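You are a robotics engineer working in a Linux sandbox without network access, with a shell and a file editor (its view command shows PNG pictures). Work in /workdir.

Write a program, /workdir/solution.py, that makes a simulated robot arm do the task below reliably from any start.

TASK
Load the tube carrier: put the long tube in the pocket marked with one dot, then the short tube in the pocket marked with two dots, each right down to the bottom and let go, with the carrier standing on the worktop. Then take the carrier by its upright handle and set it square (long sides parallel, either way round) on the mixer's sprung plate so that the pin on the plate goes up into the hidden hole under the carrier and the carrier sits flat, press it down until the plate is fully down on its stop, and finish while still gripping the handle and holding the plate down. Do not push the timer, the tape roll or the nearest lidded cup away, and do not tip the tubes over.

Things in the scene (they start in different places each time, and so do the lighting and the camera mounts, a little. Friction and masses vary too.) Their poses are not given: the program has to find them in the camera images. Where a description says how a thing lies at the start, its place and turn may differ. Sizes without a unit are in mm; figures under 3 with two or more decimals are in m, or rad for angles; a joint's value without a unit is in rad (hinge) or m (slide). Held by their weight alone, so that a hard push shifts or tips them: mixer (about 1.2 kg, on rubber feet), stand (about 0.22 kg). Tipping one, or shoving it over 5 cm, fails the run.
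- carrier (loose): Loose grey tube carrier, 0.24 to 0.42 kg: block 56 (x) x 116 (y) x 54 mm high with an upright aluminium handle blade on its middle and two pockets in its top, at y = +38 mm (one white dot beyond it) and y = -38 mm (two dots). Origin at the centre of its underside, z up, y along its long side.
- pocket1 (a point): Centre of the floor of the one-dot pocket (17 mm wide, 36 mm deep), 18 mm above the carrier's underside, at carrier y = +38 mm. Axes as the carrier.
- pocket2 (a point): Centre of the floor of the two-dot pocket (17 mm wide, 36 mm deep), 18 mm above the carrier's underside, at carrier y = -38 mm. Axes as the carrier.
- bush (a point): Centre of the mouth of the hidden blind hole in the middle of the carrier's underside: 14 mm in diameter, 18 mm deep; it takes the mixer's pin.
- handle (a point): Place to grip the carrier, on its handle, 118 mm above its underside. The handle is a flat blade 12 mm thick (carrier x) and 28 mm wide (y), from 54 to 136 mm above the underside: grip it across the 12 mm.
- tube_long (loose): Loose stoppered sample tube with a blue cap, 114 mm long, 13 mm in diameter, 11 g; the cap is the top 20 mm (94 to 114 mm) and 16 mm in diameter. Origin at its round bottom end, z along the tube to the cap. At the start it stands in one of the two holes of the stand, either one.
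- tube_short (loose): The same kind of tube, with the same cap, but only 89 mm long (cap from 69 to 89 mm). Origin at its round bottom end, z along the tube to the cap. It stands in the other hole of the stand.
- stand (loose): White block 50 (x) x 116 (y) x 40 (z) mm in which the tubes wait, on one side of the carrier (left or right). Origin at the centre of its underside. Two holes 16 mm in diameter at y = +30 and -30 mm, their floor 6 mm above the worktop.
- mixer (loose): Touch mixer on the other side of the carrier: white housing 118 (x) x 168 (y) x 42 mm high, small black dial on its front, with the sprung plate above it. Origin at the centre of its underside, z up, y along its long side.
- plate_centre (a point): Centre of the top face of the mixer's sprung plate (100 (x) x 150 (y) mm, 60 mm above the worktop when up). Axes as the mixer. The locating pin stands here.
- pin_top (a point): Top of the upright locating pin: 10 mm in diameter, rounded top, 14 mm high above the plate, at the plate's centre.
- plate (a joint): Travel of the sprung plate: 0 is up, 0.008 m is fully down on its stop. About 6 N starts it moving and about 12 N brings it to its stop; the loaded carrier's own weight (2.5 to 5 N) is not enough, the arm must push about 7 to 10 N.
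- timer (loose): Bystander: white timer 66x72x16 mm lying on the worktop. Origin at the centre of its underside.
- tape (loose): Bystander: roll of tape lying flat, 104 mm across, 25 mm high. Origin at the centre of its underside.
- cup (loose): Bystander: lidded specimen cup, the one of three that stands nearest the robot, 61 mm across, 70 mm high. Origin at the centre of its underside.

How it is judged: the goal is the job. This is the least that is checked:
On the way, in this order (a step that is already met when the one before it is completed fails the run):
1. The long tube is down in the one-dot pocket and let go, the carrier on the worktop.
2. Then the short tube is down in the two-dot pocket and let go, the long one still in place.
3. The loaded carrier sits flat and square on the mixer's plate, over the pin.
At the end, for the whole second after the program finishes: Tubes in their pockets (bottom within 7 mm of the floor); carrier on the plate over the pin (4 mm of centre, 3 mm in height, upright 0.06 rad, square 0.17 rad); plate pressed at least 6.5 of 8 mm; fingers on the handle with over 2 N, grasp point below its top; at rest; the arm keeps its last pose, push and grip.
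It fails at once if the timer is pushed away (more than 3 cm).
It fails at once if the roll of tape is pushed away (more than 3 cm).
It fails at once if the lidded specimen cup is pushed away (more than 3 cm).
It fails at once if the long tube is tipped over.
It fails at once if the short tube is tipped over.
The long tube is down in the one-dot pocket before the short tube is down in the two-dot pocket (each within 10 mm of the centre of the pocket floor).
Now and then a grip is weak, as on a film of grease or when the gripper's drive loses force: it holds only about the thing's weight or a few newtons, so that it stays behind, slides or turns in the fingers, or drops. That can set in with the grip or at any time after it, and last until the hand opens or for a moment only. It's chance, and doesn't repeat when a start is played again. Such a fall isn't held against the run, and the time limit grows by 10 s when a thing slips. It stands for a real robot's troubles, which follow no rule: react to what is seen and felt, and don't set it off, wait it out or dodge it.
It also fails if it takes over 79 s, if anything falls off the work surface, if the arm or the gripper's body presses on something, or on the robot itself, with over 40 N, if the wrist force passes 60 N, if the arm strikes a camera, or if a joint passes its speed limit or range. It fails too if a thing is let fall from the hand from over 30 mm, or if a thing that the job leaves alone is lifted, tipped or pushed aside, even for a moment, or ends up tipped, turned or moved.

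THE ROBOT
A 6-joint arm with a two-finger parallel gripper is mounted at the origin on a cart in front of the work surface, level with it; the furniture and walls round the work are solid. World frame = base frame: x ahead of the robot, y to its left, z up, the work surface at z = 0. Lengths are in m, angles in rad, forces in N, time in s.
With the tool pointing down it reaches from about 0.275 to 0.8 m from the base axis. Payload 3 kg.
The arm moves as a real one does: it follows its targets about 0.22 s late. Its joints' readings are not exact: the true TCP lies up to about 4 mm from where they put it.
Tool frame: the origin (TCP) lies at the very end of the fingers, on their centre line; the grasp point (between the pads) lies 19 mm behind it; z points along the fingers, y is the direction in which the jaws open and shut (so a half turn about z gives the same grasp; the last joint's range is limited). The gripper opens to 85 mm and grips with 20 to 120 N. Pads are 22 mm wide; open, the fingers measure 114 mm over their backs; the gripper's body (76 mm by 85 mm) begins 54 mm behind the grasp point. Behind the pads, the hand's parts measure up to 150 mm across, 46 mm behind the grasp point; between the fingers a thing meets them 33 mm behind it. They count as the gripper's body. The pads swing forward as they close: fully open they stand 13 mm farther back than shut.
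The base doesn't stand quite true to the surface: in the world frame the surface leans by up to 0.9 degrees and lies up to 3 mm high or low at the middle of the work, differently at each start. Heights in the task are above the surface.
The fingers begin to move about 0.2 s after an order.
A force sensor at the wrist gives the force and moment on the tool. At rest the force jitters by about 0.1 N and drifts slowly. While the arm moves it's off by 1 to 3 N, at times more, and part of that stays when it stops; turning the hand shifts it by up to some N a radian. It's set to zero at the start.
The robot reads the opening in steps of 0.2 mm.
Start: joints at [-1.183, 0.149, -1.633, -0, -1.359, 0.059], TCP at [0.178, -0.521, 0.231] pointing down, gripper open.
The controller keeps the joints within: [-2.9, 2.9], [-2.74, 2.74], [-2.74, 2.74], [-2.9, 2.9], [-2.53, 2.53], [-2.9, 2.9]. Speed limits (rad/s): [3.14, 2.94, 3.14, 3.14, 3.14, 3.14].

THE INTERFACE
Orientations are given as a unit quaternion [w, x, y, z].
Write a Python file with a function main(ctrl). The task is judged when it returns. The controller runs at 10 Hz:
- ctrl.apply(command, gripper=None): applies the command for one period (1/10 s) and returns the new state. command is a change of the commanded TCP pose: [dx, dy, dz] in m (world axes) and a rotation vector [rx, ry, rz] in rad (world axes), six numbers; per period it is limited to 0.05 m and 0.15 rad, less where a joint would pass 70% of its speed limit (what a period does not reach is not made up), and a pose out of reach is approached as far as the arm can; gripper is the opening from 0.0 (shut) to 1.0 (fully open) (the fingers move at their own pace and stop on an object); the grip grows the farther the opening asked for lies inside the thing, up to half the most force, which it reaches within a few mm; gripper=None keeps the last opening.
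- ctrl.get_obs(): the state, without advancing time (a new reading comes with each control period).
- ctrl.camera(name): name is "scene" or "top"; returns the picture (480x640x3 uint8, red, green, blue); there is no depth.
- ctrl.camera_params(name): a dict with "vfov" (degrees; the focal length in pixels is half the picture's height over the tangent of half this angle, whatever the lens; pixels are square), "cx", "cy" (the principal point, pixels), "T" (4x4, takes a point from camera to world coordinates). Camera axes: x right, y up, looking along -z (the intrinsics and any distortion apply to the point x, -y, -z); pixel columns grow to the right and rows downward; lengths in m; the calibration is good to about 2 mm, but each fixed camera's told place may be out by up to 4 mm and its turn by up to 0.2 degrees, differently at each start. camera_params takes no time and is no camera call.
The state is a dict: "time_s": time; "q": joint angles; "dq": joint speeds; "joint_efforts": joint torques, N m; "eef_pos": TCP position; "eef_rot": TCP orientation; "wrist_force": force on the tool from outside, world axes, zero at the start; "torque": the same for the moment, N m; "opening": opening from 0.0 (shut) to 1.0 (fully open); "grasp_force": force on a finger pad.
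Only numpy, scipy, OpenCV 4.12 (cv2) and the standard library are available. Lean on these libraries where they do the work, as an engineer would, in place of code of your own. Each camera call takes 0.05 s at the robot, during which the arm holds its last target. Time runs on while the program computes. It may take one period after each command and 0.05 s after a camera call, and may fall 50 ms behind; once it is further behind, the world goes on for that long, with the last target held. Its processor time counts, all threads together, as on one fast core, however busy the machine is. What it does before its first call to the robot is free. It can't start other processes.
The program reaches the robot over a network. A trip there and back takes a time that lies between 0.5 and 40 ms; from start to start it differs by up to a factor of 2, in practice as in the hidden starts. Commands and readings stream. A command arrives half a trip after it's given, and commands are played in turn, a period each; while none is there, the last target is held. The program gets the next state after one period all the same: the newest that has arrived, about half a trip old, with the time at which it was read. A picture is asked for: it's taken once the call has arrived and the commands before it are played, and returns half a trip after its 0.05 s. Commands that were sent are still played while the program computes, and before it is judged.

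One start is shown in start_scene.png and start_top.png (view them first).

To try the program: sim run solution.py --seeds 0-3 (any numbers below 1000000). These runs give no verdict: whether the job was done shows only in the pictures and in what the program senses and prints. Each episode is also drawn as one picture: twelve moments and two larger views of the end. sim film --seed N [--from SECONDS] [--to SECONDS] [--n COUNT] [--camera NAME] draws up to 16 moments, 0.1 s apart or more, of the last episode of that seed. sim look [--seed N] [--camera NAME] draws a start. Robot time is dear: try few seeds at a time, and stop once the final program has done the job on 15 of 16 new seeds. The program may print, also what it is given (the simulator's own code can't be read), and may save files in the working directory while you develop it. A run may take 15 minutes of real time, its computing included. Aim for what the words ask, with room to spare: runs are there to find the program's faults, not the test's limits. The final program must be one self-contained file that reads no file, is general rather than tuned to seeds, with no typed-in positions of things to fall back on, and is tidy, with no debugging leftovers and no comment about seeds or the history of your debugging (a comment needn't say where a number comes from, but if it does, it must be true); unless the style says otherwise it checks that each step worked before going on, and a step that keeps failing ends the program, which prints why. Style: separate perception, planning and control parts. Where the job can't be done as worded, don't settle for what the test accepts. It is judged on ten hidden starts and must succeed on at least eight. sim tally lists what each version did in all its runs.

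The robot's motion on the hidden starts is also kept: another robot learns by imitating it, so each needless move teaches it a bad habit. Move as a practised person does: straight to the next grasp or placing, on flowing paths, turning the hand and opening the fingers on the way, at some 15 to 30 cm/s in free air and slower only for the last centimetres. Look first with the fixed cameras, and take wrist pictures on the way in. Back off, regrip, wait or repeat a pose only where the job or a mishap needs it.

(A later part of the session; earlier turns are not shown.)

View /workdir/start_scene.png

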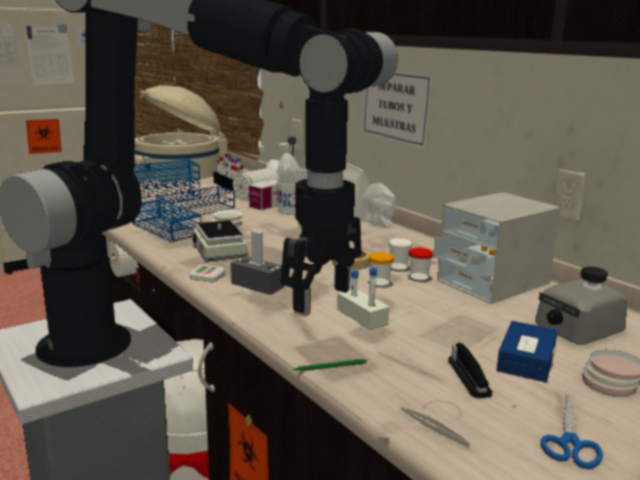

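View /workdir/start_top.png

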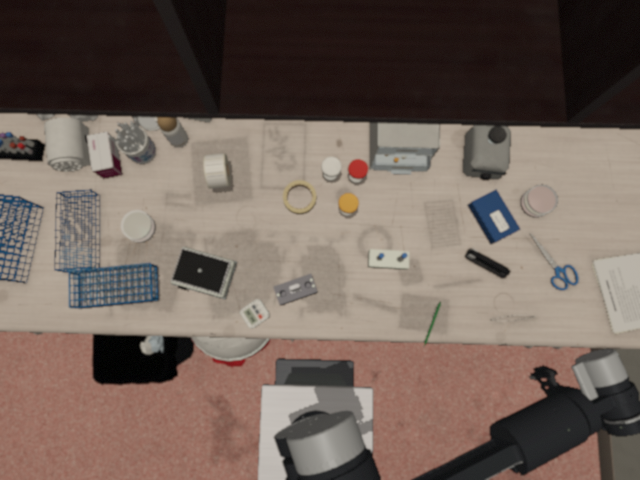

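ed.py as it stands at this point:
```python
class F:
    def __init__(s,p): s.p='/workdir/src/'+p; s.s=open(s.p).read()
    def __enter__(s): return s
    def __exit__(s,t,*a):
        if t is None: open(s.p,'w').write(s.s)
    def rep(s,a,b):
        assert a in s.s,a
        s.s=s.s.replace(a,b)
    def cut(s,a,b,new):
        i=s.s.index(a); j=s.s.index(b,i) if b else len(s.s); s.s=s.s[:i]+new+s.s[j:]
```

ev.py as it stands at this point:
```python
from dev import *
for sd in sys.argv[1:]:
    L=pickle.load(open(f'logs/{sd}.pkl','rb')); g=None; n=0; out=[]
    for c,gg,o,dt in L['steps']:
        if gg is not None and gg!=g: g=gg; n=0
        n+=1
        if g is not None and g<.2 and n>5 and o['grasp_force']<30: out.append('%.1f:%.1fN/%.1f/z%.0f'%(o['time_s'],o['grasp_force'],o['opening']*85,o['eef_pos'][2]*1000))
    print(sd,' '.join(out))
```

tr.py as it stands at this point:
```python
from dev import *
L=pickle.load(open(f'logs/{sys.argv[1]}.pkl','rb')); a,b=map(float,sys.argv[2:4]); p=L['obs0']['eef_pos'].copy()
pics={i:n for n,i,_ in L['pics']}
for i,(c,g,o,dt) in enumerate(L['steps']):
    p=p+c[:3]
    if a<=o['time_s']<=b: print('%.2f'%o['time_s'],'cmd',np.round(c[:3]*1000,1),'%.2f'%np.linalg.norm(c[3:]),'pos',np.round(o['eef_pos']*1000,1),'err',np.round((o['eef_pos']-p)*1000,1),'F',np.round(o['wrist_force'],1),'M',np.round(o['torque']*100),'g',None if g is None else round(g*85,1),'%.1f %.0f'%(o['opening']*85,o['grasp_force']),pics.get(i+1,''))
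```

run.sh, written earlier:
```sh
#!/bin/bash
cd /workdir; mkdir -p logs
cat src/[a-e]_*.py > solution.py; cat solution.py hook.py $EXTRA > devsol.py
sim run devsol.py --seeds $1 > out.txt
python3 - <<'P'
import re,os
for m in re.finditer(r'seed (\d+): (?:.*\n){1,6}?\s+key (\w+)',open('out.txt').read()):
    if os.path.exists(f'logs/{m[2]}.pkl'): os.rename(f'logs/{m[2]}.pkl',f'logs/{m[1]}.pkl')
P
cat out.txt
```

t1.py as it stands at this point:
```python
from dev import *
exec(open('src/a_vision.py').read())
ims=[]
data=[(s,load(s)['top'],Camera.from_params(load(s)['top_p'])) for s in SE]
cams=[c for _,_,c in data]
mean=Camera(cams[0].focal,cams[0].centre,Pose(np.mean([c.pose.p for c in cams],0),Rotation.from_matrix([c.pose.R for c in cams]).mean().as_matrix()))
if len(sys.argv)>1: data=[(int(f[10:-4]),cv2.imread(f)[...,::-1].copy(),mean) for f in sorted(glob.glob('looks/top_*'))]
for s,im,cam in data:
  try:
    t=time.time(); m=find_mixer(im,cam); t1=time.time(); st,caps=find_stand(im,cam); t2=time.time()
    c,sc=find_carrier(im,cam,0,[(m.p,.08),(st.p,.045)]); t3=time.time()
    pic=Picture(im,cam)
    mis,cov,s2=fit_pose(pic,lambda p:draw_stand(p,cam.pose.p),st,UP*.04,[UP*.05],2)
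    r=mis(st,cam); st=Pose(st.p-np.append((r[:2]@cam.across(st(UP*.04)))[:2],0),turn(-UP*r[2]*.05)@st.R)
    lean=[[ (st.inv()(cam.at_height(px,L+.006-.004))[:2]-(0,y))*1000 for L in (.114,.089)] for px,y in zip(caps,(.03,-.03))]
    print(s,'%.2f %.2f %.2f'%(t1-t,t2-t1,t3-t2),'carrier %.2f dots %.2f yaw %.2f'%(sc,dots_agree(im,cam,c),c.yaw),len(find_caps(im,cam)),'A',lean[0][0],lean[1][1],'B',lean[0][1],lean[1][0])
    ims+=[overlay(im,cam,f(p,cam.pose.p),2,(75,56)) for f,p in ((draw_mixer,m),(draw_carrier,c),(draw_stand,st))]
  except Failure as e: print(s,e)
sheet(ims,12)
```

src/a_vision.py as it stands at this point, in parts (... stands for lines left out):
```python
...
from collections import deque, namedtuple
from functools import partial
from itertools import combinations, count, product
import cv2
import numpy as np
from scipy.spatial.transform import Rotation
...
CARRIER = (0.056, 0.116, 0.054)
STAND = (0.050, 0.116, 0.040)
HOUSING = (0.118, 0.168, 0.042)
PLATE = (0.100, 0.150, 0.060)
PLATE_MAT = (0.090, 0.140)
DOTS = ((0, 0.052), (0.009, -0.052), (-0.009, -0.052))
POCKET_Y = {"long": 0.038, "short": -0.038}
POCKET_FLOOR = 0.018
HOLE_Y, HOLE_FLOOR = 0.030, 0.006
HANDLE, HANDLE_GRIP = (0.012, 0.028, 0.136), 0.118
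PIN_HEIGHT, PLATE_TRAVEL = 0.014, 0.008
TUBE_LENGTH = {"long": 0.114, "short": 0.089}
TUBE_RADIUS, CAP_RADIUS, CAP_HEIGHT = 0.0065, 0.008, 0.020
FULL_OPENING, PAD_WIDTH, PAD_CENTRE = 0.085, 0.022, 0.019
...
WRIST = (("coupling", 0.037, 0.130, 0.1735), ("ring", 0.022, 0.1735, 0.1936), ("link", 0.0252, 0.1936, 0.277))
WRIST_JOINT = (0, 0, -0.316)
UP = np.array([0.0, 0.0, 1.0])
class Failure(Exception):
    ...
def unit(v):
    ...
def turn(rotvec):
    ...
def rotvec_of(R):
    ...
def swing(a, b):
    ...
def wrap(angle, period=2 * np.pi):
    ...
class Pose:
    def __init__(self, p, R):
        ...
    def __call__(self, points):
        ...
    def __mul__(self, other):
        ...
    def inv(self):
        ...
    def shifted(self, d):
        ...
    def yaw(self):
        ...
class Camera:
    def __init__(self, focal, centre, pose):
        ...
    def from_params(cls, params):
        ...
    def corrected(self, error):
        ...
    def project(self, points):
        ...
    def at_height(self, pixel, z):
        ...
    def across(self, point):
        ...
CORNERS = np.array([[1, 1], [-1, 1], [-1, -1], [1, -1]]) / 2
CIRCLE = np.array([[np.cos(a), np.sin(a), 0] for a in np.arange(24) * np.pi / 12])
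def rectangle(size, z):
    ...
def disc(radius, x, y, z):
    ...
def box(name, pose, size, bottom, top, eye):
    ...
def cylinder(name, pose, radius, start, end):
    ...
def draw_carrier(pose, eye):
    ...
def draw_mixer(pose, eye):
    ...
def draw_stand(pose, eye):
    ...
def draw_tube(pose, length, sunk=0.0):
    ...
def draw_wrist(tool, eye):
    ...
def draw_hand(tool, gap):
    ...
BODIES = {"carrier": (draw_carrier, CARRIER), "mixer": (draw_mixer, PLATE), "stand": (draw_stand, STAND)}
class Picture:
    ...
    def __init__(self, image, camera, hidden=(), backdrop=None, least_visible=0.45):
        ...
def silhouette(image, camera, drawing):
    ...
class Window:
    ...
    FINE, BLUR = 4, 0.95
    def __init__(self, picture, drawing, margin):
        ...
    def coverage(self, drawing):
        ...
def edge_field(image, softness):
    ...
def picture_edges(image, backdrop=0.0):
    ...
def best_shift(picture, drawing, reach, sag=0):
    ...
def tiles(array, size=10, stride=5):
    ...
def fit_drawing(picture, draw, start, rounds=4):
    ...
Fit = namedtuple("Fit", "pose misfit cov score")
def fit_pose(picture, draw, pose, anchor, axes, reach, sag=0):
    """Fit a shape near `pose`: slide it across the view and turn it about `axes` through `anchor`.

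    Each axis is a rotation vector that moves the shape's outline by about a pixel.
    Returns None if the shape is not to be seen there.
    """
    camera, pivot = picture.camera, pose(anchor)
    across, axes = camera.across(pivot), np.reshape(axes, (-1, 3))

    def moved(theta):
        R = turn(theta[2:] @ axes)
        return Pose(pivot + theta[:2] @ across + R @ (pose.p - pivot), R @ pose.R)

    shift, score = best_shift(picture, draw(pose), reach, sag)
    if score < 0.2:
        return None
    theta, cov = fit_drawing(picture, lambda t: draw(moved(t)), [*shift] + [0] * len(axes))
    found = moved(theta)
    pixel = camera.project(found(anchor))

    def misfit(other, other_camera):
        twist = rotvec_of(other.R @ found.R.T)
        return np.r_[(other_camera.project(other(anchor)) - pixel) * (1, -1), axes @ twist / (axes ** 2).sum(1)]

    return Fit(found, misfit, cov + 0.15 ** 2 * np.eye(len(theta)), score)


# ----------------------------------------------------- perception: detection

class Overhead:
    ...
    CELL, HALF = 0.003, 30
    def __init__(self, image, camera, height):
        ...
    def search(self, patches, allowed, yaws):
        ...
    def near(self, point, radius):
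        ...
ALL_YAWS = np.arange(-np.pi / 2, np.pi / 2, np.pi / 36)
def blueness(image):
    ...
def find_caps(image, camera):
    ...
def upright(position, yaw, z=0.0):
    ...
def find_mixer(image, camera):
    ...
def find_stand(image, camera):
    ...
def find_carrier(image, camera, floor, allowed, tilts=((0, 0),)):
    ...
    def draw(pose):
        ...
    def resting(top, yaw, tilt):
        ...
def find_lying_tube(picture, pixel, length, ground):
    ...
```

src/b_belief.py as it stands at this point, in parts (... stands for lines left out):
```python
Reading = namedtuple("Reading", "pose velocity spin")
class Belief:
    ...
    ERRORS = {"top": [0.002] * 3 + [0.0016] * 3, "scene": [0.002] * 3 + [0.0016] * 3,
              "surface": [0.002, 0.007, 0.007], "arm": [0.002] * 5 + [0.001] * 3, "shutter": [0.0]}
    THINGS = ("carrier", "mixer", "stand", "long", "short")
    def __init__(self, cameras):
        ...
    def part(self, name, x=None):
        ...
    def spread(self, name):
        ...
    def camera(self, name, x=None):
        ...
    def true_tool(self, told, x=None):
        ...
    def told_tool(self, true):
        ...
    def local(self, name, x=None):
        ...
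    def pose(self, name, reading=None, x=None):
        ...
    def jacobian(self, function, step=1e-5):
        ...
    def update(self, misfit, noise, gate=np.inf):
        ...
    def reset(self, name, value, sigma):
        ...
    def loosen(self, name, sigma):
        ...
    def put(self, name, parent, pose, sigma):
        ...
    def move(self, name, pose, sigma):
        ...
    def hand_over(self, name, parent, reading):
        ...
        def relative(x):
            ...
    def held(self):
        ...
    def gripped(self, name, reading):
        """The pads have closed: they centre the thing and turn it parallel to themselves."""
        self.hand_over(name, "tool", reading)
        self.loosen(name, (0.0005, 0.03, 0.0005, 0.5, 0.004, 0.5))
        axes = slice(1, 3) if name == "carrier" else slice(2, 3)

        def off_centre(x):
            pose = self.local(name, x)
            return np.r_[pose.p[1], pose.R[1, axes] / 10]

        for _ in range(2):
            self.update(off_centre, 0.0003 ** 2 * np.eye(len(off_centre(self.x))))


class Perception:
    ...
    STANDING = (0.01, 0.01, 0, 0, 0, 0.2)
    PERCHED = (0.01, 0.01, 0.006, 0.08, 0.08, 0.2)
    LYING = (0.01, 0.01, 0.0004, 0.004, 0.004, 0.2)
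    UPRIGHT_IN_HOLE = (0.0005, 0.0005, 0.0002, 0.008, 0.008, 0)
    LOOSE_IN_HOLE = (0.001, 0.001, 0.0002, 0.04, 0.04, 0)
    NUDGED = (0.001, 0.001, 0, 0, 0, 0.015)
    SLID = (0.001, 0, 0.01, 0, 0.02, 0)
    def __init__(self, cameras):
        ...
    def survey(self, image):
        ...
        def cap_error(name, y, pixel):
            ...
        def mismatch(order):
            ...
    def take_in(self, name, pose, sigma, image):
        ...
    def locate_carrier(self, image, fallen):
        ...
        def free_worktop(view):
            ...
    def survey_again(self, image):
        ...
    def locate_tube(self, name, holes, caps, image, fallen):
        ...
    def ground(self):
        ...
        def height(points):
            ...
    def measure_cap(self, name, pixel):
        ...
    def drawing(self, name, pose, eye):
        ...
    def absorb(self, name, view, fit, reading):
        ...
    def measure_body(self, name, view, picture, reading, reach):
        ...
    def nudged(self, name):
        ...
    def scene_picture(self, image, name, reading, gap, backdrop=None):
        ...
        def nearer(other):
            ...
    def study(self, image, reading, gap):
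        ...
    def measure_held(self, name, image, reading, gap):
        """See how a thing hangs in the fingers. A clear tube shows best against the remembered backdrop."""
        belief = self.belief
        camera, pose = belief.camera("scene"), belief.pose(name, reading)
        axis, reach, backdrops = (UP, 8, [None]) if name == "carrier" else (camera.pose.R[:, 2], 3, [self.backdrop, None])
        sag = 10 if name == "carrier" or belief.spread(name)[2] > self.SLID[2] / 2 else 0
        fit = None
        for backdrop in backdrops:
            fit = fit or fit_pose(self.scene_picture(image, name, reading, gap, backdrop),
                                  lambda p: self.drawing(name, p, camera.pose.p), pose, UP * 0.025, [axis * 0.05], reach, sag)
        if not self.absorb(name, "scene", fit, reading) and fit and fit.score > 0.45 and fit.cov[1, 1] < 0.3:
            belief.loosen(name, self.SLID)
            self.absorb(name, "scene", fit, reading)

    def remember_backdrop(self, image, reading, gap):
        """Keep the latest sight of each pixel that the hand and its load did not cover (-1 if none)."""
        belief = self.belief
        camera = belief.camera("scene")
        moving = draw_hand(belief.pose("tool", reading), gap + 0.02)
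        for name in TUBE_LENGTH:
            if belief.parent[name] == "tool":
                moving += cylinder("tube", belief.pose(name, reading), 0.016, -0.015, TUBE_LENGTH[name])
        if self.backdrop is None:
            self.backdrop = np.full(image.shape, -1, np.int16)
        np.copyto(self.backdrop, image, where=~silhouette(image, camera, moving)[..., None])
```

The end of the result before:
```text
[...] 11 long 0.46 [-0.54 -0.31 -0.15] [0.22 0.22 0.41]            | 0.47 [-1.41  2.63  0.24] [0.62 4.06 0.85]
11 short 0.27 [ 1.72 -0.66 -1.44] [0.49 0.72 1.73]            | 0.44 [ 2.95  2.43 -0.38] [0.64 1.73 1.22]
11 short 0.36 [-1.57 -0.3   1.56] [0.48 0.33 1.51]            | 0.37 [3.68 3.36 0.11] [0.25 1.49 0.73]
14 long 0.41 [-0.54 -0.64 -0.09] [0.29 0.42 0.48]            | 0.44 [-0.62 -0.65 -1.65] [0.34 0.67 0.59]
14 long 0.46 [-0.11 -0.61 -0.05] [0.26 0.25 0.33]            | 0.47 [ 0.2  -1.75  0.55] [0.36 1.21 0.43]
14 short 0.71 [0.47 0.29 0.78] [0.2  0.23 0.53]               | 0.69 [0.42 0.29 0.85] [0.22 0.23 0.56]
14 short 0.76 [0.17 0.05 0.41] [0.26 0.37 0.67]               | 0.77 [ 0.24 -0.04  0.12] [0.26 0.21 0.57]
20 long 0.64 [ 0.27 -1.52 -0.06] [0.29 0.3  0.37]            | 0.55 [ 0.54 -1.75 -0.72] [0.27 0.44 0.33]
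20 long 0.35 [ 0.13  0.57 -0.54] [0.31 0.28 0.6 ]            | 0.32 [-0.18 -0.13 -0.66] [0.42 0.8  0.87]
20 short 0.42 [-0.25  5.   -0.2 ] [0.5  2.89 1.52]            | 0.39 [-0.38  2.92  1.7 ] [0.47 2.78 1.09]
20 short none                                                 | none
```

```bash
cd /workdir; python3 - <<'E'
from ed import F
with F('a_vision.py') as f:
    f.rep('    if score < 0.2:\n','    if score < 0.28:\n')
    f.rep('''    return Fit(found, misfit, cov + 0.15 ** 2 * np.eye(len(theta)), score)''','''    doubt = max(1, 0.5 / score) ** 4
    return Fit(found, misfit, doubt * (cov + 0.15 ** 2 * np.eye(len(theta))), score)''')
with F('b_belief.py') as f:
    f.rep('(0.0005, 0.03, 0.0005, 0.5, 0.004, 0.5)','(0.0005, 0.03, 0.001, 0.5, 0.004, 0.5)')
    f.cut('        axis, reach, backdrops','    def remember_backdrop','''        sag = 10 if name == "carrier" or belief.spread(name)[2] > self.SLID[2] / 2 else 0

        def fit_against(backdrop, axis, reach):
            return fit_pose(self.scene_picture(image, name, reading, gap, backdrop),
                            lambda p: self.drawing(name, p, camera.pose.p), pose, UP * 0.025, [axis * 0.05], reach, sag)

        if name == "carrier":
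            fit = fit_against(None, UP, 8)
        else:
            fit = fit_against(self.backdrop, camera.pose.R[:, 2], 3) or fit_against(None, camera.pose.R[:, 2], 2)
            fit = fit and fit._replace(cov=fit.cov + np.diag([0, 0.6 ** 2, 0]))  # the clear round end is faint
        if not self.absorb(name, "scene", fit, reading) and fit and fit.score > 0.45 and fit.cov[1, 1] < 0.7:
            belief.loosen(name, self.SLID)
            self.absorb(name, "scene", fit, reading)

''')
E
./run.sh 100-107; sim tally | tail -2; python3 ev.py $(seq 100 107)
```

```text
seed 100: ran (29.12 s, 0.29 s of it while the program computed)
  peaks : {'wrist_N': 17.99, 'joint_speed': 0.36}
        touch h 0.6 aside [-0.01 -0.    0.  ] [-2.03 -0.78 17.93]
     10.4 s  the long tube is in its pocket
        touch h 0.8 aside [0. 0. 0.] [-1.46 -0.34 14.35]
     18.9 s  the short tube is in its pocket
     21.2 s  carrier: weak grip; setting it back to grip anew
        see carrier scene REJECT score 0.55 misfit [-1.01  0.44  1.03] sd [0.18 0.2  0.26]  ('in hand', array([-2.74,  0.01, 97.53]), array([0.14, 0.  ]))
        press True h -6.9 aside [ 0.02 -0.04  0.  ] [-0.96 -1.24 19.01]
        on plate [ 0.85 -0.59 -7.65] in hand [-0.53  0.   98.24]
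     27.8 s  done: holding the plate on its stop with 19 N
        moved {'stand': ([1.1, 4.2], -0.5), 'mixer': ([-0.5, 4.3], 0.0)}
    slowest periods [0.03 0.05 0.06 0.06]
seed 101: ran (26.0 s, 0.28 s of it while the program computed)
  peaks : {'wrist_N': 17.16, 'joint_speed': 0.41}
        touch h 0.2 aside [-0.02  0.01  0.  ] [-1.43  0.93  9.06]
      9.5 s  the long tube is in its pocket
        see short scene none
        touch h 0.3 aside [0. 0. 0.] [-2.02  0.45 11.79]
     17.4 s  the short tube is in its pocket
        press True h -9.3 aside [-0.44  0.49  0.  ] [-1.74 -3.54 19.48]
        on plate [  0.77  -0.01 -10.05] in hand [  0.35  -0.02 101.54]
     24.7 s  done: holding the plate on its stop with 20 N
        moved {'stand': ([-1.2, -1.6], 0.3), 'mixer': ([-2.0, -0.6], -0.2)}
    slowest periods [0.03 0.04 0.04 0.05]
seed 102: ran (41.97 s, 0.27 s of it while the program computed)
  peaks : {'wrist_N': 46.18, 'joint_speed': 0.31}
        touch h -1.3 aside [-0.   -0.01  0.  ] [ 0.11 -0.09  1.63]
     10.5 s  the long tube is in its pocket
     13.4 s  short: weak grip; setting it back to grip anew
        touch h 1.1 aside [0.06 0.   0.  ] [-1.31  0.53 11.28]
     21.1 s  the short tube is in its pocket
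        press False h -13.3 aside [-0.43  0.03  0.  ] [-1.81 -0.45 11.89]
        on plate [-0.07 -0.79 -8.38] in hand [-0.38  0.   93.34]
     28.8 s  carrier: the fingers slid on the handle; gripping anew
        on plate [-0.19 -0.79 -0.  ] in hand [-0.19 -0.   99.1 ]
        press False h -7.3 aside [-1.48  0.4   0.  ] [-1.73  1.21  5.44]
        on plate [ 1.6  -1.32 -7.71] in hand [-0.77  0.01 98.44]
     31.1 s  carrier: the fingers slid on the handle; gripping anew
        on plate [ 1.25 -1.32 -0.  ] in hand [-0.53 -0.   99.08]
        press False h -7.0 aside [-0.49 -0.02  0.  ] [-5.85  2.22  5.88]
        on plate [ 1.93 -0.94 -7.88] in hand [-0.9   0.01 98.71]
     33.3 s  carrier: the fingers slid on the handle; gripping anew
        on plate [ 1.42 -0.94 -0.  ] in hand [-0.17 -0.   98.99]
        press False h -7.1 aside [-1.25  1.21  0.  ] [-5.61  3.53  6.38]
        on plate [ 1.96 -0.98 -7.86] in hand [-0.47  0.01 98.53]
     35.7 s  carrier: the fingers slid on the handle; gripping anew
        on plate [ 1.51 -0.98 -0.  ] in hand [ 0.14 -0.   99.13]
        press False h -5.7 aside [-1.43  0.39  0.  ] [-5.23  2.78  4.24]
        on plate [ 1.89 -0.74 -7.82] in hand [-0.41  0.01 98.73]
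     37.9 s  carrier: the fingers slid on the handle; gripping anew
        on plate [ 1.47 -0.74 -0.  ] in hand [-0.16 -0.   99.03]
        press True h -8.1 aside [-2.08  1.4   0.  ] [-4.09  1.86 20.36]
        on plate [ 1.73 -0.68 -7.83] in hand [-0.35  0.   98.7 ]
     40.7 s  done: holding the plate on its stop with 17 N
        moved {'stand': ([-4.1, -1.3], 0.7), 'mixer': ([-3.4, -1.6], -0.1)}
    slowest periods [0.06 0.06 0.07 0.07]
seed 103: ran (26.88 s, 0.26 s of it while the program computed)
  peaks : {'wrist_N': 16.53, 'joint_speed': 0.33}
        touch h 0.1 aside [0. 0. 0.] [-1.54  0.68 10.32]
     10.0 s  the long tube is in its pocket
        touch h -0.5 aside [ 0.01 -0.02  0.  ] [-1.29 -0.42 12.66]
     18.6 s  the short tube is in its pocket
        press True h -7.1 aside [-0.06 -0.02  0.  ] [-3.99 -1.61 18.81]
        on plate [ 0.46  0.21 -9.23] in hand [ -0.27   0.03 100.57]
     25.6 s  done: holding the plate on its stop with 19 N
        moved {'stand': ([1.4, -9.2], 0.2), 'mixer': ([-0.2, -7.6], -0.1)}
    slowest periods [0.03 0.04 0.04 0.06]
seed 104: ran (27.41 s, 0.28 s of it while the program computed)
  peaks : {'wrist_N': 16.35, 'joint_speed': 0.43}
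        touch h -0.2 aside [0. 0. 0.] [-1.62 -0.34 13.64]
     10.8 s  the long tube is in its pocket
        touch h 0.1 aside [0.71 0.67 0.  ] [-1.01  0.67 10.3 ]
     19.4 s  the short tube is in its pocket
        press True h -7.7 aside [0. 0. 0.] [-1.79  2.71 19.51]
        on plate [ 0.48 -0.54 -8.22] in hand [ -1.35   0.   100.24]
     26.1 s  done: holding the plate on its stop with 20 N
        moved {'stand': ([3.8, -0.4], 0.0), 'mixer': ([2.4, -0.3], 0.0)}
    slowest periods [0.03 0.05 0.05 0.05]
seed 105: ran (28.72 s, 0.3 s of it while the program computed)
  peaks : {'wrist_N': 15.37, 'joint_speed': 0.34}
        touch h 0.6 aside [-0.01 -0.02  0.  ] [-1.77 -0.32 15.43]
     10.9 s  the long tube is in its pocket
        touch h -0.2 aside [ 0.01 -0.06  0.  ] [-1.78  0.1  15.24]
     20.8 s  the short tube is in its pocket
        press True h -6.6 aside [0. 0. 0.] [-2.71  1.61 17.63]
        on plate [ 0.33 -0.84 -6.92] in hand [-1.5  0.  99.1]
     27.4 s  done: holding the plate on its stop with 18 N
        moved {'stand': ([-3.2, -4.8], 0.0), 'mixer': ([-1.3, -3.8], -0.1)}
    slowest periods [0.04 0.05 0.06 0.08]
seed 106: ran (26.49 s, 0.27 s of it while the program computed)
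  peaks : {'wrist_N': 16.15, 'joint_speed': 0.4}
        touch h -0.5 aside [0. 0. 0.] [-1.62 -0.16 15.48]
      9.9 s  the long tube is in its pocket
        see short scene none
        touch h -0.6 aside [0.03 0.05 0.  ] [-2.07  0.42 16.46]
     18.6 s  the short tube is in its pocket
        press True h -8.3 aside [ 0.01 -0.11  0.  ] [-3.22 -0.57 16.18]
        on plate [ 0.75 -0.4  -8.95] in hand [ -0.42   0.01 100.94]
     25.2 s  done: holding the plate on its stop with 16 N
        moved {'stand': ([3.5, 2.2], 0.2), 'mixer': ([0.9, 2.4], 0.4)}
    slowest periods [0.03 0.04 0.04 0.05]
seed 107: ran (27.3 s, 0.27 s of it while the program computed)
  peaks : {'wrist_N': 17.06, 'joint_speed': 0.35}
        touch h 0.2 aside [0. 0. 0.] [-1.86 -0.23 10.93]
     10.8 s  the long tube is in its pocket
        touch h 0.1 aside [0.02 0.04 0.  ] [-1.23  0.8  10.81]
     19.0 s  the short tube is in its pocket
        press True h -7.8 aside [0. 0. 0.] [-3.12  1.38 19.13]
        on plate [-0.07 -1.09 -8.25] in hand [ 0.09 -0.02 99.74]
     26.0 s  done: holding the plate on its stop with 19 N
        moved {'stand': ([-0.9, 4.0], 0.3), 'mixer': ([-1.6, 2.2], 0.1)}
    slowest periods [0.03 0.04 0.05 0.06]
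seed 100 drawn, picture: /workdir/pics/film_49_100.png
seed 101 drawn, picture: /workdir/pics/film_49_101.png
seed 102 drawn, picture: /workdir/pics/film_49_102.png
seed 103 drawn, picture: /workdir/pics/film_49_103.png
seed 104 drawn, picture: /workdir/pics/film_49_104.png
seed 105 drawn, picture: /workdir/pics/film_49_105.png
seed 106 drawn, picture: /workdir/pics/film_49_106.png
seed 107 drawn, picture: /workdir/pics/film_49_107.png
8 run
version 10, devsol.py: 8 runs, on seeds 100-107; peak wrist force 46 N, highest fall 1 mm, largest shift of a thing to be left alone 1 mm
The program as it stands hasn't run.
100 21.2:28.9N/11.5/z101
101 
102 10.1:21.6N/15.2/z106 10.2:16.3N/15.5/z105 13.4:24.8N/14.8/z78 13.5:24.2N/15.0/z78 13.6:24.2N/15.0/z78
103 
104 
105 
106 
107
```

```bash
cd /workdir; python3 tr.py 102 26.6 36 | sed 's/ 0.00 pos/ pos/'; python3 tr.py 100 20.6 23 | sed 's/ 0.00 pos/ pos/'
```

```text
26.65 cmd [-0.  0. -2.] pos [ 652.4 -288.5  162.5] err [-0.  -0.5  4.7] F [-0.1 -0.1 -3.9] M [-0. -0.  1.] g None 11.1 62 
26.75 cmd [-0.  0. -2.] pos [ 652.4 -288.5  160.5] err [-0.  -0.5  4.7] F [-0.3  0.3 -4.2] M [ 0. -0. -0.] g None 11.1 62 
26.85 cmd [-0.  0. -2.] pos [ 652.4 -288.5  158.5] err [-0.  -0.5  4.7] F [-0.1  0.1 -3.8] M [-0. -0.  0.] g None 11.1 62 
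26.95 cmd [-0.  0. -2.] pos [ 652.4 -288.5  156.5] err [-0.  -0.6  4.7] F [ 0.4  0.3 -4.4] M [-0. -0. -1.] g None 11.1 62 
27.05 cmd [-0.  0. -2.] pos [ 652.4 -288.5  154.9] err [ 0.  -0.6  5.2] F [-1.9  0.1  0.9] M [ 0. 29.  1.] g None 11.1 63 
27.15 cmd [-0.1  0.  -0.7] pos [ 652.4 -288.6  153.5] err [ 0.2 -0.7  4.4] F [-2.   0.3  2.2] M [ 6. 42.  0.] g None 11.3 63 
27.25 cmd [-0.2  0.  -0.7] pos [ 652.4 -288.5  151.8] err [ 0.3 -0.7  3.4] F [-2.   0.3  3.3] M [ 8. 35. -0.] g None 11.3 63 
27.35 cmd [-0.1  0.  -0.7] pos [ 652.4 -288.5  150.6] err [ 0.4 -0.7  2.9] F [-1.6  0.2  4.4] M [ 6. 29.  2.] g None 11.3 63 
27.45 cmd [-0.   0.  -0.7] pos [ 652.3 -288.5  149.7] err [ 0.4 -0.7  2.7] F [-1.7 -0.1  4.7] M [ 2. 24.  1.] g None 11.3 64 
27.55 cmd [-0.   0.  -0.7] pos [ 652.3 -288.5  148.9] err [ 0.3 -0.7  2.6] F [-1.2 -0.1  5.6] M [ 2. 20.  1.] g None 11.3 64 
27.65 cmd [-0.   0.  -0.7] pos [ 652.3 -288.5  148.2] err [ 0.3 -0.7  2.6] F [-1.4  0.1  5.8] M [ 3. 21.  2.] g None 11.3 64 
27.75 cmd [-0.   0.  -0.7] pos [ 652.3 -288.5  147.6] err [ 0.3 -0.7  2.7] F [-1.7 -0.1  7.3] M [-1. 26. -0.] g None 11.3 64 
27.85 cmd [-0.   0.  -0.7] pos [ 652.3 -288.5  147.1] err [ 0.4 -0.7  2.9] F [-1.8  0.2  7.5] M [-0. 36.  1.] g None 11.3 65 
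27.95 cmd [-0.   0.  -0.7] pos [ 652.3 -288.5  146.5] err [ 0.4 -0.7  3. ] F [-1.6 -0.   7.4] M [-1. 38.  1.] g None 11.3 66 
28.05 cmd [-0.   0.  -0.7] pos [ 652.3 -288.5  145.7] err [ 0.4 -0.7  2.9] F [-1.6  0.2  6.8] M [-1. 33.  1.] g None 11.3 66 
28.15 cmd [-0.   0.  -0.7] pos [ 652.3 -288.5  144.9] err [ 0.3 -0.7  2.9] F [-1.8  0.3  7. ] M [-0. 29.  2.] g None 11.3 66 
28.25 cmd [-0.   0.  -0.7] pos [ 652.3 -288.5  144.2] err [ 0.3 -0.7  2.9] F [-1.9 -0.1  6.9] M [-1. 30.  1.] g None 11.3 66 
28.35 cmd [-0.   0.  -0.7] pos [ 652.3 -288.5  143.6] err [ 0.4 -0.7  2.9] F [-1.9 -0.1  6.7] M [-1. 30.  2.] g None 11.3 66 
28.45 cmd [-0.   0.  -0.7] pos [ 652.3 -288.5  142.8] err [ 0.3 -0.7  2.9] F [-1.8 -0.2  7.3] M [-2. 30.  2.] g None 11.3 66 
28.55 cmd [-0.   0.  -0.7] pos [ 652.3 -288.5  142.2] err [ 0.3 -0.7  2.9] F [-2.  -0.3  7.1] M [-1. 28.  2.] g None 11.3 66 
28.65 cmd [-0.   0.  -0.7] pos [ 652.3 -288.5  141.5] err [ 0.4 -0.7  2.9] F [-1.8 -0.4  7.3] M [-2. 28.  1.] g None 11.3 66 scene
28.80 cmd [0. 0. 0.] pos [ 652.3 -288.5  140.5] err [ 0.4 -0.7  1.9] F [-1.6 -0.1  6.9] M [-2. 26.  4.] g None 11.3 66 
28.90 cmd [0. 0. 0.] pos [ 652.3 -288.5  140.1] err [ 0.3 -0.7  1.5] F [-1.5 -0.4  6.8] M [-1. 24.  3.] g 38.0 11.3 66 
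29.00 cmd [0. 0. 0.] pos [ 652.3 -288.5  140. ] err [ 0.4 -0.7  1.4] F [-1.2 -0.1  6.6] M [-1. 25.  2.] g 38.0 11.3 66 
29.10 cmd [0. 0. 0.] pos [ 652.1 -288.4  139. ] err [ 0.1 -0.6  0.4] F [ 0.5 -0.1  0. ] M [-0. -1. -0.] g 38.0 24.5 0 
29.20 cmd [ 0.2 -0.2  8. ] pos [ 651.9 -288.3  138.6] err [-0.2 -0.3 -7.9] F [ 0.2 -0.1  0.4] M [-1.  0. -1.] g 38.0 37.6 0 
29.30 cmd [ 0.2 -0.2  8. ] pos [ 651.9 -288.3  138.6] err [ -0.4  -0.  -15.9] F [ 0.4  0.1 -0.2] M [-1. -3.  1.] g 38.0 38.1 0 
29.40 cmd [0. 0. 0.] pos [ 649.5 -287.4  139.4] err [ -2.8   0.9 -15.2] F [-0.9  0.6 -0.8] M [0. 1. 0.] g None 38.1 0 
29.50 cmd [0. 0. 0.] pos [ 649.8 -287.5  143.7] err [ -2.5   0.8 -10.8] F [-0.2 -0.1 -0.2] M [-0. -3.  0.] g None 38.1 0 
29.60 cmd [0. 0. 0.] pos [ 651.3 -288.1  149.1] err [-1.   0.2 -5.4] F [-0.2  0.5  0.4] M [-0. -1.  0.] g None 38.1 0 
29.70 cmd [0. 0. 0.] pos [ 651.9 -288.3  152.3] err [-0.4 -0.  -2.3] F [ 0.2  0.2 -0. ] M [-0. -1.  1.] g 6.0 38.1 0 
29.80 cmd [0. 0. 0.] pos [ 652.  -288.4  153.6] err [-0.2 -0.1 -1. ] F [ 0.2  0.  -0.2] M [-0. -1.  2.] g 6.0 38.1 0 
29.90 cmd [0. 0. 0.] pos [ 652.1 -288.4  154.2] err [-0.1 -0.1 -0.4] F [ 0.4  0.1 -0.3] M [-0. -0. -0.] g 6.0 24.7 0 
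30.00 cmd [0. 0. 0.] pos [ 652.2 -288.5  154.5] err [-0.1 -0.2  0. ] F [-0.3  0.2  0.4] M [2. 2. 1.] g 6.0 11.3 61 
30.10 cmd [0. 0. 0.] pos [ 652.2 -288.4  154.6] err [-0.1 -0.1  0.1] F [ 0.1 -0.1 -2. ] M [-2. -5.  0.] g 6.0 11.3 61 
30.20 cmd [-0.  0. -2.] pos [ 652.2 -288.4  154.6] err [-0.1 -0.2  2.1] F [ 0.1 -0.  -2. ] M [-2. -3. -0.] g None 11.3 61 
30.30 cmd [-0.  0. -2.] pos [ 652.2 -288.4  154.6] err [-0.1 -0.2  4.1] F [ 0.2 -0.  -2. ] M [-4. -4. -0.] g None 11.3 61 
30.40 cmd [-0.  0. -2.] pos [ 652.2 -288.4  154.6] err [-0.1 -0.2  6.1] F [ 0.  0. -2.] M [-2. -5.  0.] g None 11.3 61 
30.50 cmd [-0.  0. -2.] pos [ 652.2 -288.4  154.6] err [-0.1 -0.2  8.1] F [ 0.1  0.  -2. ] M [-2. -3.  2.] g None 11.3 61 
30.60 cmd [-0.  0. -2.] pos [ 653.1 -288.8  154.6] err [ 0.8 -0.6 10.1] F [-0.8  0.6 -1.1] M [14. 35.  1.] g None 11.3 61 
30.70 cmd [-0.  0. -2.] pos [ 653.6 -289.   154.4] err [ 1.4 -0.8 11.8] F [-4.   2.3  1.9] M [ 63. 123.   1.] g None 11.3 61 
30.80 cmd [-0.7  0.4 -2. ] pos [ 653.6 -289.   151. ] err [ 2.1 -1.1 10.4] F [-3.5  2.9  3.5] M [ 65. 106.   2.] g None 11.3 61 
30.90 cmd [-0.7  0.5 -2. ] pos [ 653.5 -288.9  147.4] err [ 2.6 -1.6  8.8] F [-1.9  1.7  5.8] M [55. 65. -0.] g None 11.3 62 scene
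31.05 cmd [0. 0. 0.] pos [ 653.6 -289.   146.3] err [ 2.7 -1.7  7.8] F [-5.2  3.9 32.4] M [101. 149.   0.] g None 11.3 65 
31.15 cmd [0. 0. 0.] pos [ 653.7 -289.   146.2] err [ 2.8 -1.7  7.7] F [-6.8  4.7 44. ] M [124. 191.  -0.] g 38.0 11.3 67 
31.25 cmd [0. 0. 0.] pos [ 653.7 -289.1  146.2] err [ 2.8 -1.7  7.7] F [-7.2  5.  46.7] M [129. 205.  -1.] g 38.0 11.3 67 
31.35 cmd [0. 0. 0.] pos [ 653.4 -288.9  142.4] err [ 2.5 -1.6  3.9] F [ 0.1 -0.2  0.2] M [-3. -1. -0.] g 38.0 24.5 0 
31.45 cmd [ 1.3 -0.5  8. ] pos [ 652.4 -288.5  141. ] err [ 0.2 -0.7 -5.6] F [ 0.2  0.4 -0. ] M [ 0. -1. -0.] g 38.0 37.6 0 
31.55 cmd [ 1.3 -0.5  8. ] pos [ 652.4 -288.5  140.9] err [ -1.2  -0.2 -13.7] F [ 0.4  0.3 -0. ] M [-2. -1. -1.] g 38.0 38.1 0 
31.65 cmd [0. 0. 0.] pos [ 650.2 -287.7  141.8] err [ -3.3   0.7 -12.9] F [0.2 0.2 0.1] M [0. 2. 0.] g None 38.1 0 
31.75 cmd [0. 0. 0.] pos [ 650.9 -287.9  145.3] err [-2.6  0.4 -9.3] F [-0.4 -0.7 -0.1] M [-1.  0. -0.] g None 38.1 0 
31.85 cmd [0. 0. 0.] pos [ 652.1 -288.4  148.3] err [-1.5 -0.1 -6.3] F [-0.1  0.5 -0.1] M [-1.  0. -0.] g None 38.1 0 
31.95 cmd [0. 0. 0.] pos [ 652.6 -288.6  151.2] err [-0.9 -0.3 -3.4] F [-0.2  0.4  0. ] M [-0. -1. -0.] g 6.0 38.1 0 
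32.05 cmd [0. 0. 0.] pos [ 653.  -288.8  153.2] err [-0.5 -0.5 -1.4] F [-0.2  0.1 -0.1] M [-0.  0.  1.] g 6.0 38.1 0 
32.15 cmd [0. 0. 0.] pos [ 653.2 -288.8  154.1] err [-0.3 -0.5 -0.5] F [-0.1 -0.1 -0.3] M [0. 1. 0.] g 6.0 24.7 0 
32.25 cmd [0. 0. 0.] pos [ 653.2 -288.9  154.5] err [-0.3 -0.6 -0.1] F [ 0.9 -0.1  0.5] M [ 1.  1. -0.] g 6.0 11.3 61 
32.35 cmd [0. 0. 0.] pos [ 653.2 -288.8  154.7] err [-0.3 -0.5  0.1] F [-0.3 -0.1 -1.7] M [-5. 12. -1.] g 6.0 11.3 61 
32.45 cmd [-0.  0. -2.] 0.01 pos [ 653.2 -288.9  154.7] err [-0.3 -0.6  2. ] F [-0.3 -0.1 -1.7] M [-4. 12. -1.] g None 11.3 61 
32.55 cmd [-0.  0. -2.] pos [ 653.3 -288.9  155.6] err [-0.2 -0.6  5. ] F [-0.2  0.3 -4.5] M [ 1.  6. -0.] g None 11.3 60 
32.65 cmd [-0.  0. -2.] pos [ 653.6 -288.9  156.6] err [ 0.  -0.7  8. ] F [-2.1  1.  -4.7] M [26. 52.  0.] g None 11.3 60 
32.75 cmd [-0.2  0.1 -2. ] pos [ 653.5 -288.9  155.9] err [ 0.2 -0.7  9.3] F [-0.6  0.9 -4. ] M [13. 24. -0.] g None 11.3 60 
32.85 cmd [-0.  0. -2.] pos [ 653.2 -288.8  153.6] err [-0.1 -0.6  9. ] F [1.3 0.9 1.7] M [ -4. -38.  -0.] g None 11.3 61 
32.95 cmd [ 0.1  0.1 -2. ] pos [ 653.8 -288.9  151.5] err [ 0.4 -0.8  8.9] F [-3.6  0.3  3.1] M [-11.  73.  -2.] g None 11.3 61 
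33.05 cmd [-0.7 -0.  -2. ] pos [ 654.3 -289.   149.5] err [ 1.5 -0.8  8.9] F [-6.5  2.   4.4] M [ 27. 156.  -2.] g None 11.3 61 
33.15 cmd [-0.8  0.2 -2. ] pos [ 654.3 -289.   147.7] err [ 2.4 -1.   9.1] F [-6.   2.7  5.8] M [ 34. 153.  -3.] g None 11.3 62 scene
33.31 cmd [0. 0. 0.] pos [ 654.2 -289.   146.4] err [ 2.3 -1.1  7.8] F [-10.    3.9  27.7] M [ 68. 223.  -4.] g None 11.3 65 
33.41 cmd [0. 0. 0.] pos [ 654.3 -289.   146.3] err [ 2.3 -1.1  7.7] F [-10.9   4.8  36. ] M [ 83. 248.  -5.] g 38.0 11.3 66 
33.51 cmd [0. 0. 0.] pos [ 654.3 -289.   146.3] err [ 2.3 -1.1  7.7] F [-11.7   5.   37. ] M [ 89. 266.  -5.] g 38.0 11.3 66 
33.61 cmd [0. 0. 0.] pos [ 655.6 -289.2  143.7] err [ 3.6 -1.3  5.1] F [-0.1 -0.2 -0.5] M [-1. -2. -0.] g 38.0 24.5 0 
33.71 cmd [ 1.1 -0.1  8. ] pos [ 654.5 -288.8  142.2] err [ 1.5 -0.7 -4.4] F [-0.4 -0.1 -0.6] M [ 1. -0. -1.] g 38.0 37.6 0 
33.81 cmd [ 1.1 -0.1  8. ] pos [ 654.4 -288.7  142.1] err [  0.2  -0.6 -12.4] F [ 0.  -0.3 -0.3] M [-1. -2.  1.] g 38.0 38.1 0 
33.91 cmd [0. 0. 0.] pos [ 651.7 -287.6  142.4] err [ -2.5   0.5 -12.2] F [-0.7  0.2 -0.6] M [0. 3. 2.] g None 38.1 0 
34.01 cmd [0. 0. 0.] pos [ 651.5 -287.6  145.2] err [-2.7  0.6 -9.4] F [-0.2 -0.5 -0.6] M [-1.  1. -1.] g None 38.1 0 
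34.11 cmd [0. 0. 0.] pos [ 652.7 -288.   148.1] err [-1.5  0.1 -6.5] F [ 0.3 -0.2 -0.7] M [-1. -1. -0.] g None 38.1 0 
34.21 cmd [0. 0. 0.] pos [ 653.3 -288.2  150.9] err [-0.9 -0.1 -3.6] F [0.3 0.1 0. ] M [-1. -1.  0.] g 6.0 38.1 0 
34.31 cmd [0. 0. 0.] pos [ 653.7 -288.4  153. ] err [-0.5 -0.3 -1.6] F [-0.1  0.2  0.2] M [-1. -0. -1.] g 6.0 38.1 0 
34.41 cmd [0. 0. 0.] pos [ 653.9 -288.5  154. ] err [-0.3 -0.3 -0.6] F [ 0.3  0.2 -0. ] M [-1.  0.  1.] g 6.0 24.7 0 
34.51 cmd [0. 0. 0.] pos [ 653.8 -288.5  154.4] err [-0.3 -0.4 -0.2] F [-0.3  0.7  0.2] M [ 7. 29.  1.] g 6.0 11.3 61 
34.61 cmd [0. 0. 0.] pos [ 653.7 -288.5  154.6] err [-0.5 -0.3 -0. ] F [-0.8 -0.1 -1.3] M [-9. 17.  1.] g 6.0 11.3 61 
34.71 cmd [-0.1  0.  -2. ] pos [ 653.7 -288.5  154.6] err [-0.4 -0.3  2. ] F [-0.9 -0.1 -1.3] M [-8. 17.  1.] g None 11.3 61 
34.81 cmd [-0.1  0.  -2. ] pos [ 653.9 -288.5  154.8] err [-0.1 -0.4  4.2] F [-1.3  0.4 -4.8] M [11. 49.  2.] g None 11.3 60 
34.91 cmd [-0.2  0.1 -2. ] pos [ 653.9 -288.5  154.9] err [ 0.  -0.5  6.4] F [-1.2  0.4 -4.7] M [ 7. 39. -0.] g None 11.3 60 
35.01 cmd [-0.1  0.1 -2. ] pos [ 653.8 -288.5  154.9] err [ 0.1 -0.5  8.3] F [-1.3  0.5 -4.8] M [ 8. 38. -1.] g None 11.3 60 
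35.11 cmd [-0.1  0.1 -2. ] pos [ 653.9 -288.5  154.8] err [ 0.3 -0.6 10.3] F [-1.6  0.5 -3.6] M [10. 45. -0.] g None 11.3 60 
35.21 cmd [-0.3  0.1 -2. ] pos [ 654.4 -288.7  153.3] err [ 1.1 -0.9 10.8] F [-6.6  3.6  1.7] M [ 72. 160.  -2.] g None 11.3 61 
35.31 cmd [-0.7  0.4 -2. ] pos [ 654.5 -288.7  151.5] err [ 1.9 -1.4 10.9] F [-6.7  3.8  3. ] M [ 81. 167.  -1.] g None 11.3 61 
35.41 cmd [-0.7  0.4 -2. ] pos [ 654.3 -288.6  149.5] err [ 2.4 -1.7 10.9] F [-6.5  3.7  4.1] M [ 79. 154.  -0.] g None 11.3 61 
35.51 cmd [-0.7  0.4 -0.7] pos [ 654.1 -288.6  147.5] err [ 2.9 -2.   9.6] F [-5.3  3.3  5.7] M [ 70. 125.  -0.] g None 11.3 62 scene
35.66 cmd [0. 0. 0.] pos [ 654.  -288.6  146.3] err [ 2.8 -2.1  8.4] F [-6.8  3.9 27.3] M [ 91. 168.  -1.] g None 11.3 64 
35.76 cmd [0. 0. 0.] pos [ 654.1 -288.6  146.3] err [ 2.9 -2.1  8.4] F [-7.4  4.6 34.3] M [101. 188.  -1.] g 38.0 11.3 65 
35.86 cmd [0. 0. 0.] pos [ 654.1 -288.6  146.3] err [ 2.9 -2.1  8.4] F [-8.   4.8 36. ] M [108. 201.  -1.] g 38.0 11.3 66 
35.96 cmd [0. 0. 0.] pos [ 654.6 -288.8  143.6] err [ 3.4 -2.3  5.7] F [ 0.  0. -1.] M [-1.  1.  1.] g 38.0 24.5 0 
20.67 cmd [0. 0. 0.] pos [421.2 151.9 101. ] err [ 0.3 -0.2  1.3] F [-0.   0.2  0.3] M [0. 1. 1.] g 6.0 24.7 0 
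20.77 cmd [0. 0. 0.] pos [421.2 152.  100.8] err [ 0.3 -0.2  1.1] F [-2.1 -0.7  6.8] M [-6. 59. -0.] g 6.0 11.3 61 
20.87 cmd [0. 0. 0.] pos [421.2 152.  100.8] err [ 0.3 -0.2  1.1] F [ 0.2 -0.2 10.1] M [-3. 29.  6.] g 6.0 11.3 61 
20.97 cmd [2.4 0.9 3.4] 0.01 pos [421.2 152.  100.8] err [-2.  -1.  -2.3] F [ 0.2 -0.1 10.2] M [-3. 27.  7.] g None 11.3 61 
21.07 cmd [1.8 0.7 9. ] 0.01 pos [421.2 152.  100.8] err [ -3.8  -1.7 -11.3] F [ 0.1  0.  10.2] M [-2. 28.  7.] g None 11.3 61 
21.17 cmd [ 0.   0.  14.5] pos [421.2 152.  101. ] err [ -3.8  -1.7 -25.6] F [ 0.3  0.3 -3.1] M [ 2. -7. -0.] g None 11.5 29 
21.27 cmd [ -4.2  -1.5 -25.6] 0.01 pos [420.2 151.5 106.5] err [-0.7 -0.6  5.5] F [-0.7 -0.6 -2.2] M [-1.  1. -1.] g None 11.1 65 
21.37 cmd [-0.1 -0.1 -2. ] pos [421.  151.4 109.5] err [ 0.1 -0.6 10.5] F [-1.  -0.4 -3.5] M [-6. 13.  1.] g None 11.1 65 
21.47 cmd [0. 0. 0.] pos [422.8 152.3 108.9] err [2.  0.2 9.9] F [-0.2  0.6 -2.4] M [ 0. -0.  0.] g 38.0 11.1 65 
21.57 cmd [0. 0. 0.] pos [424.3 153.  106.5] err [3.5 0.9 7.5] F [ 0.1  0.7 -2.2] M [ 2. -1.  1.] g 38.0 11.1 65 
21.67 cmd [0. 0. 0.] pos [423.5 152.6 103.8] err [2.6 0.5 4.8] F [-0.1  0.3 -0.2] M [ 0.  0. -1.] g 38.0 24.2 0 
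21.77 cmd [ 0.1 -0.2  0.4] pos [422.4 152.1 101.8] err [1.5 0.2 2.4] F [0.3 0.4 0.5] M [ 1. -1.  0.] g 38.0 37.6 0 
21.87 cmd [ 0.1 -0.2  0.4] pos [421.8 151.8 100.9] err [0.8 0.1 1.2] F [0.1 0.2 0.1] M [ 0. -0.  0.] g 38.0 38.1 0 
21.97 cmd [0. 0. 0.] pos [421.6 151.7 100.7] err [0.6 0.  0.9] F [0.  0.2 0.4] M [ 0. -1. -1.] g 6.0 38.1 0 
22.07 cmd [0. 0. 0.] pos [421.5 151.7 100.6] err [ 0.5 -0.   0.9] F [ 0.2 -0.   0.2] M [ 2.  0. -0.] g 6.0 38.1 0 
22.17 cmd [0. 0. 0.] pos [421.4 151.6 100.5] err [ 0.4 -0.   0.8] F [0.1 0.1 0.1] M [-0.  0.  0.] g 6.0 24.7 0 
22.27 cmd [0. 0. 0.] pos [421.2 151.6 100.4] err [ 0.2 -0.1  0.7] F [-8.9 -3.1  0.2] M [-47. 179.  -2.] g 6.0 11.3 62 
22.37 cmd [0. 0. 0.] pos [421.1 151.5 100.2] err [ 0.2 -0.2  0.5] F [ 0.4 -0.  -1.5] M [-1. -2. -2.] g 6.0 11.3 63 
22.47 cmd [2.4 0.9 3.4] 0.01 pos [421.2 151.5 100.3] err [-2.2 -1.  -2.8] F [ 0.2  0.2 -1.1] M [ 2. -1. -2.] g None 11.3 63 
22.57 cmd [1.8 0.7 8.9] 0.01 pos [421.1 151.5 100.3] err [ -4.   -1.7 -11.8] F [ 0.3  0.1 -1.1] M [ 1.  0. -0.] g None 11.3 63 
22.67 cmd [ 0.   0.  14.4] pos [421.1 151.5 100.8] err [ -4.   -1.7 -25.6] F [ 0.7  0.3 -2.4] M [ 6. -8. -1.] g None 11.1 62 
22.77 cmd [-0.6 -0.2 17.8] pos [420.1 151.  108.3] err [ -4.5  -1.9 -35.9] F [-1.2 -0.5 -3.6] M [-2.  7. -1.] g None 11.1 62 
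22.87 cmd [-2.1 -0.8 17.8] 0.01 pos [422.3 152.  124.6] err [ -0.2  -0.3 -37.4] F [-0.1  0.5 -2.3] M [ 2. -3.  0.] g None 11.1 62 
22.97 cmd [-1.5 -0.5 17.8] 0.01 pos [423.1 152.3 142.2] err [  2.1   0.7 -37.6] F [-0.6  0.3 -1.7] M [ 1. -2. -2.] g None 11.1 62
```

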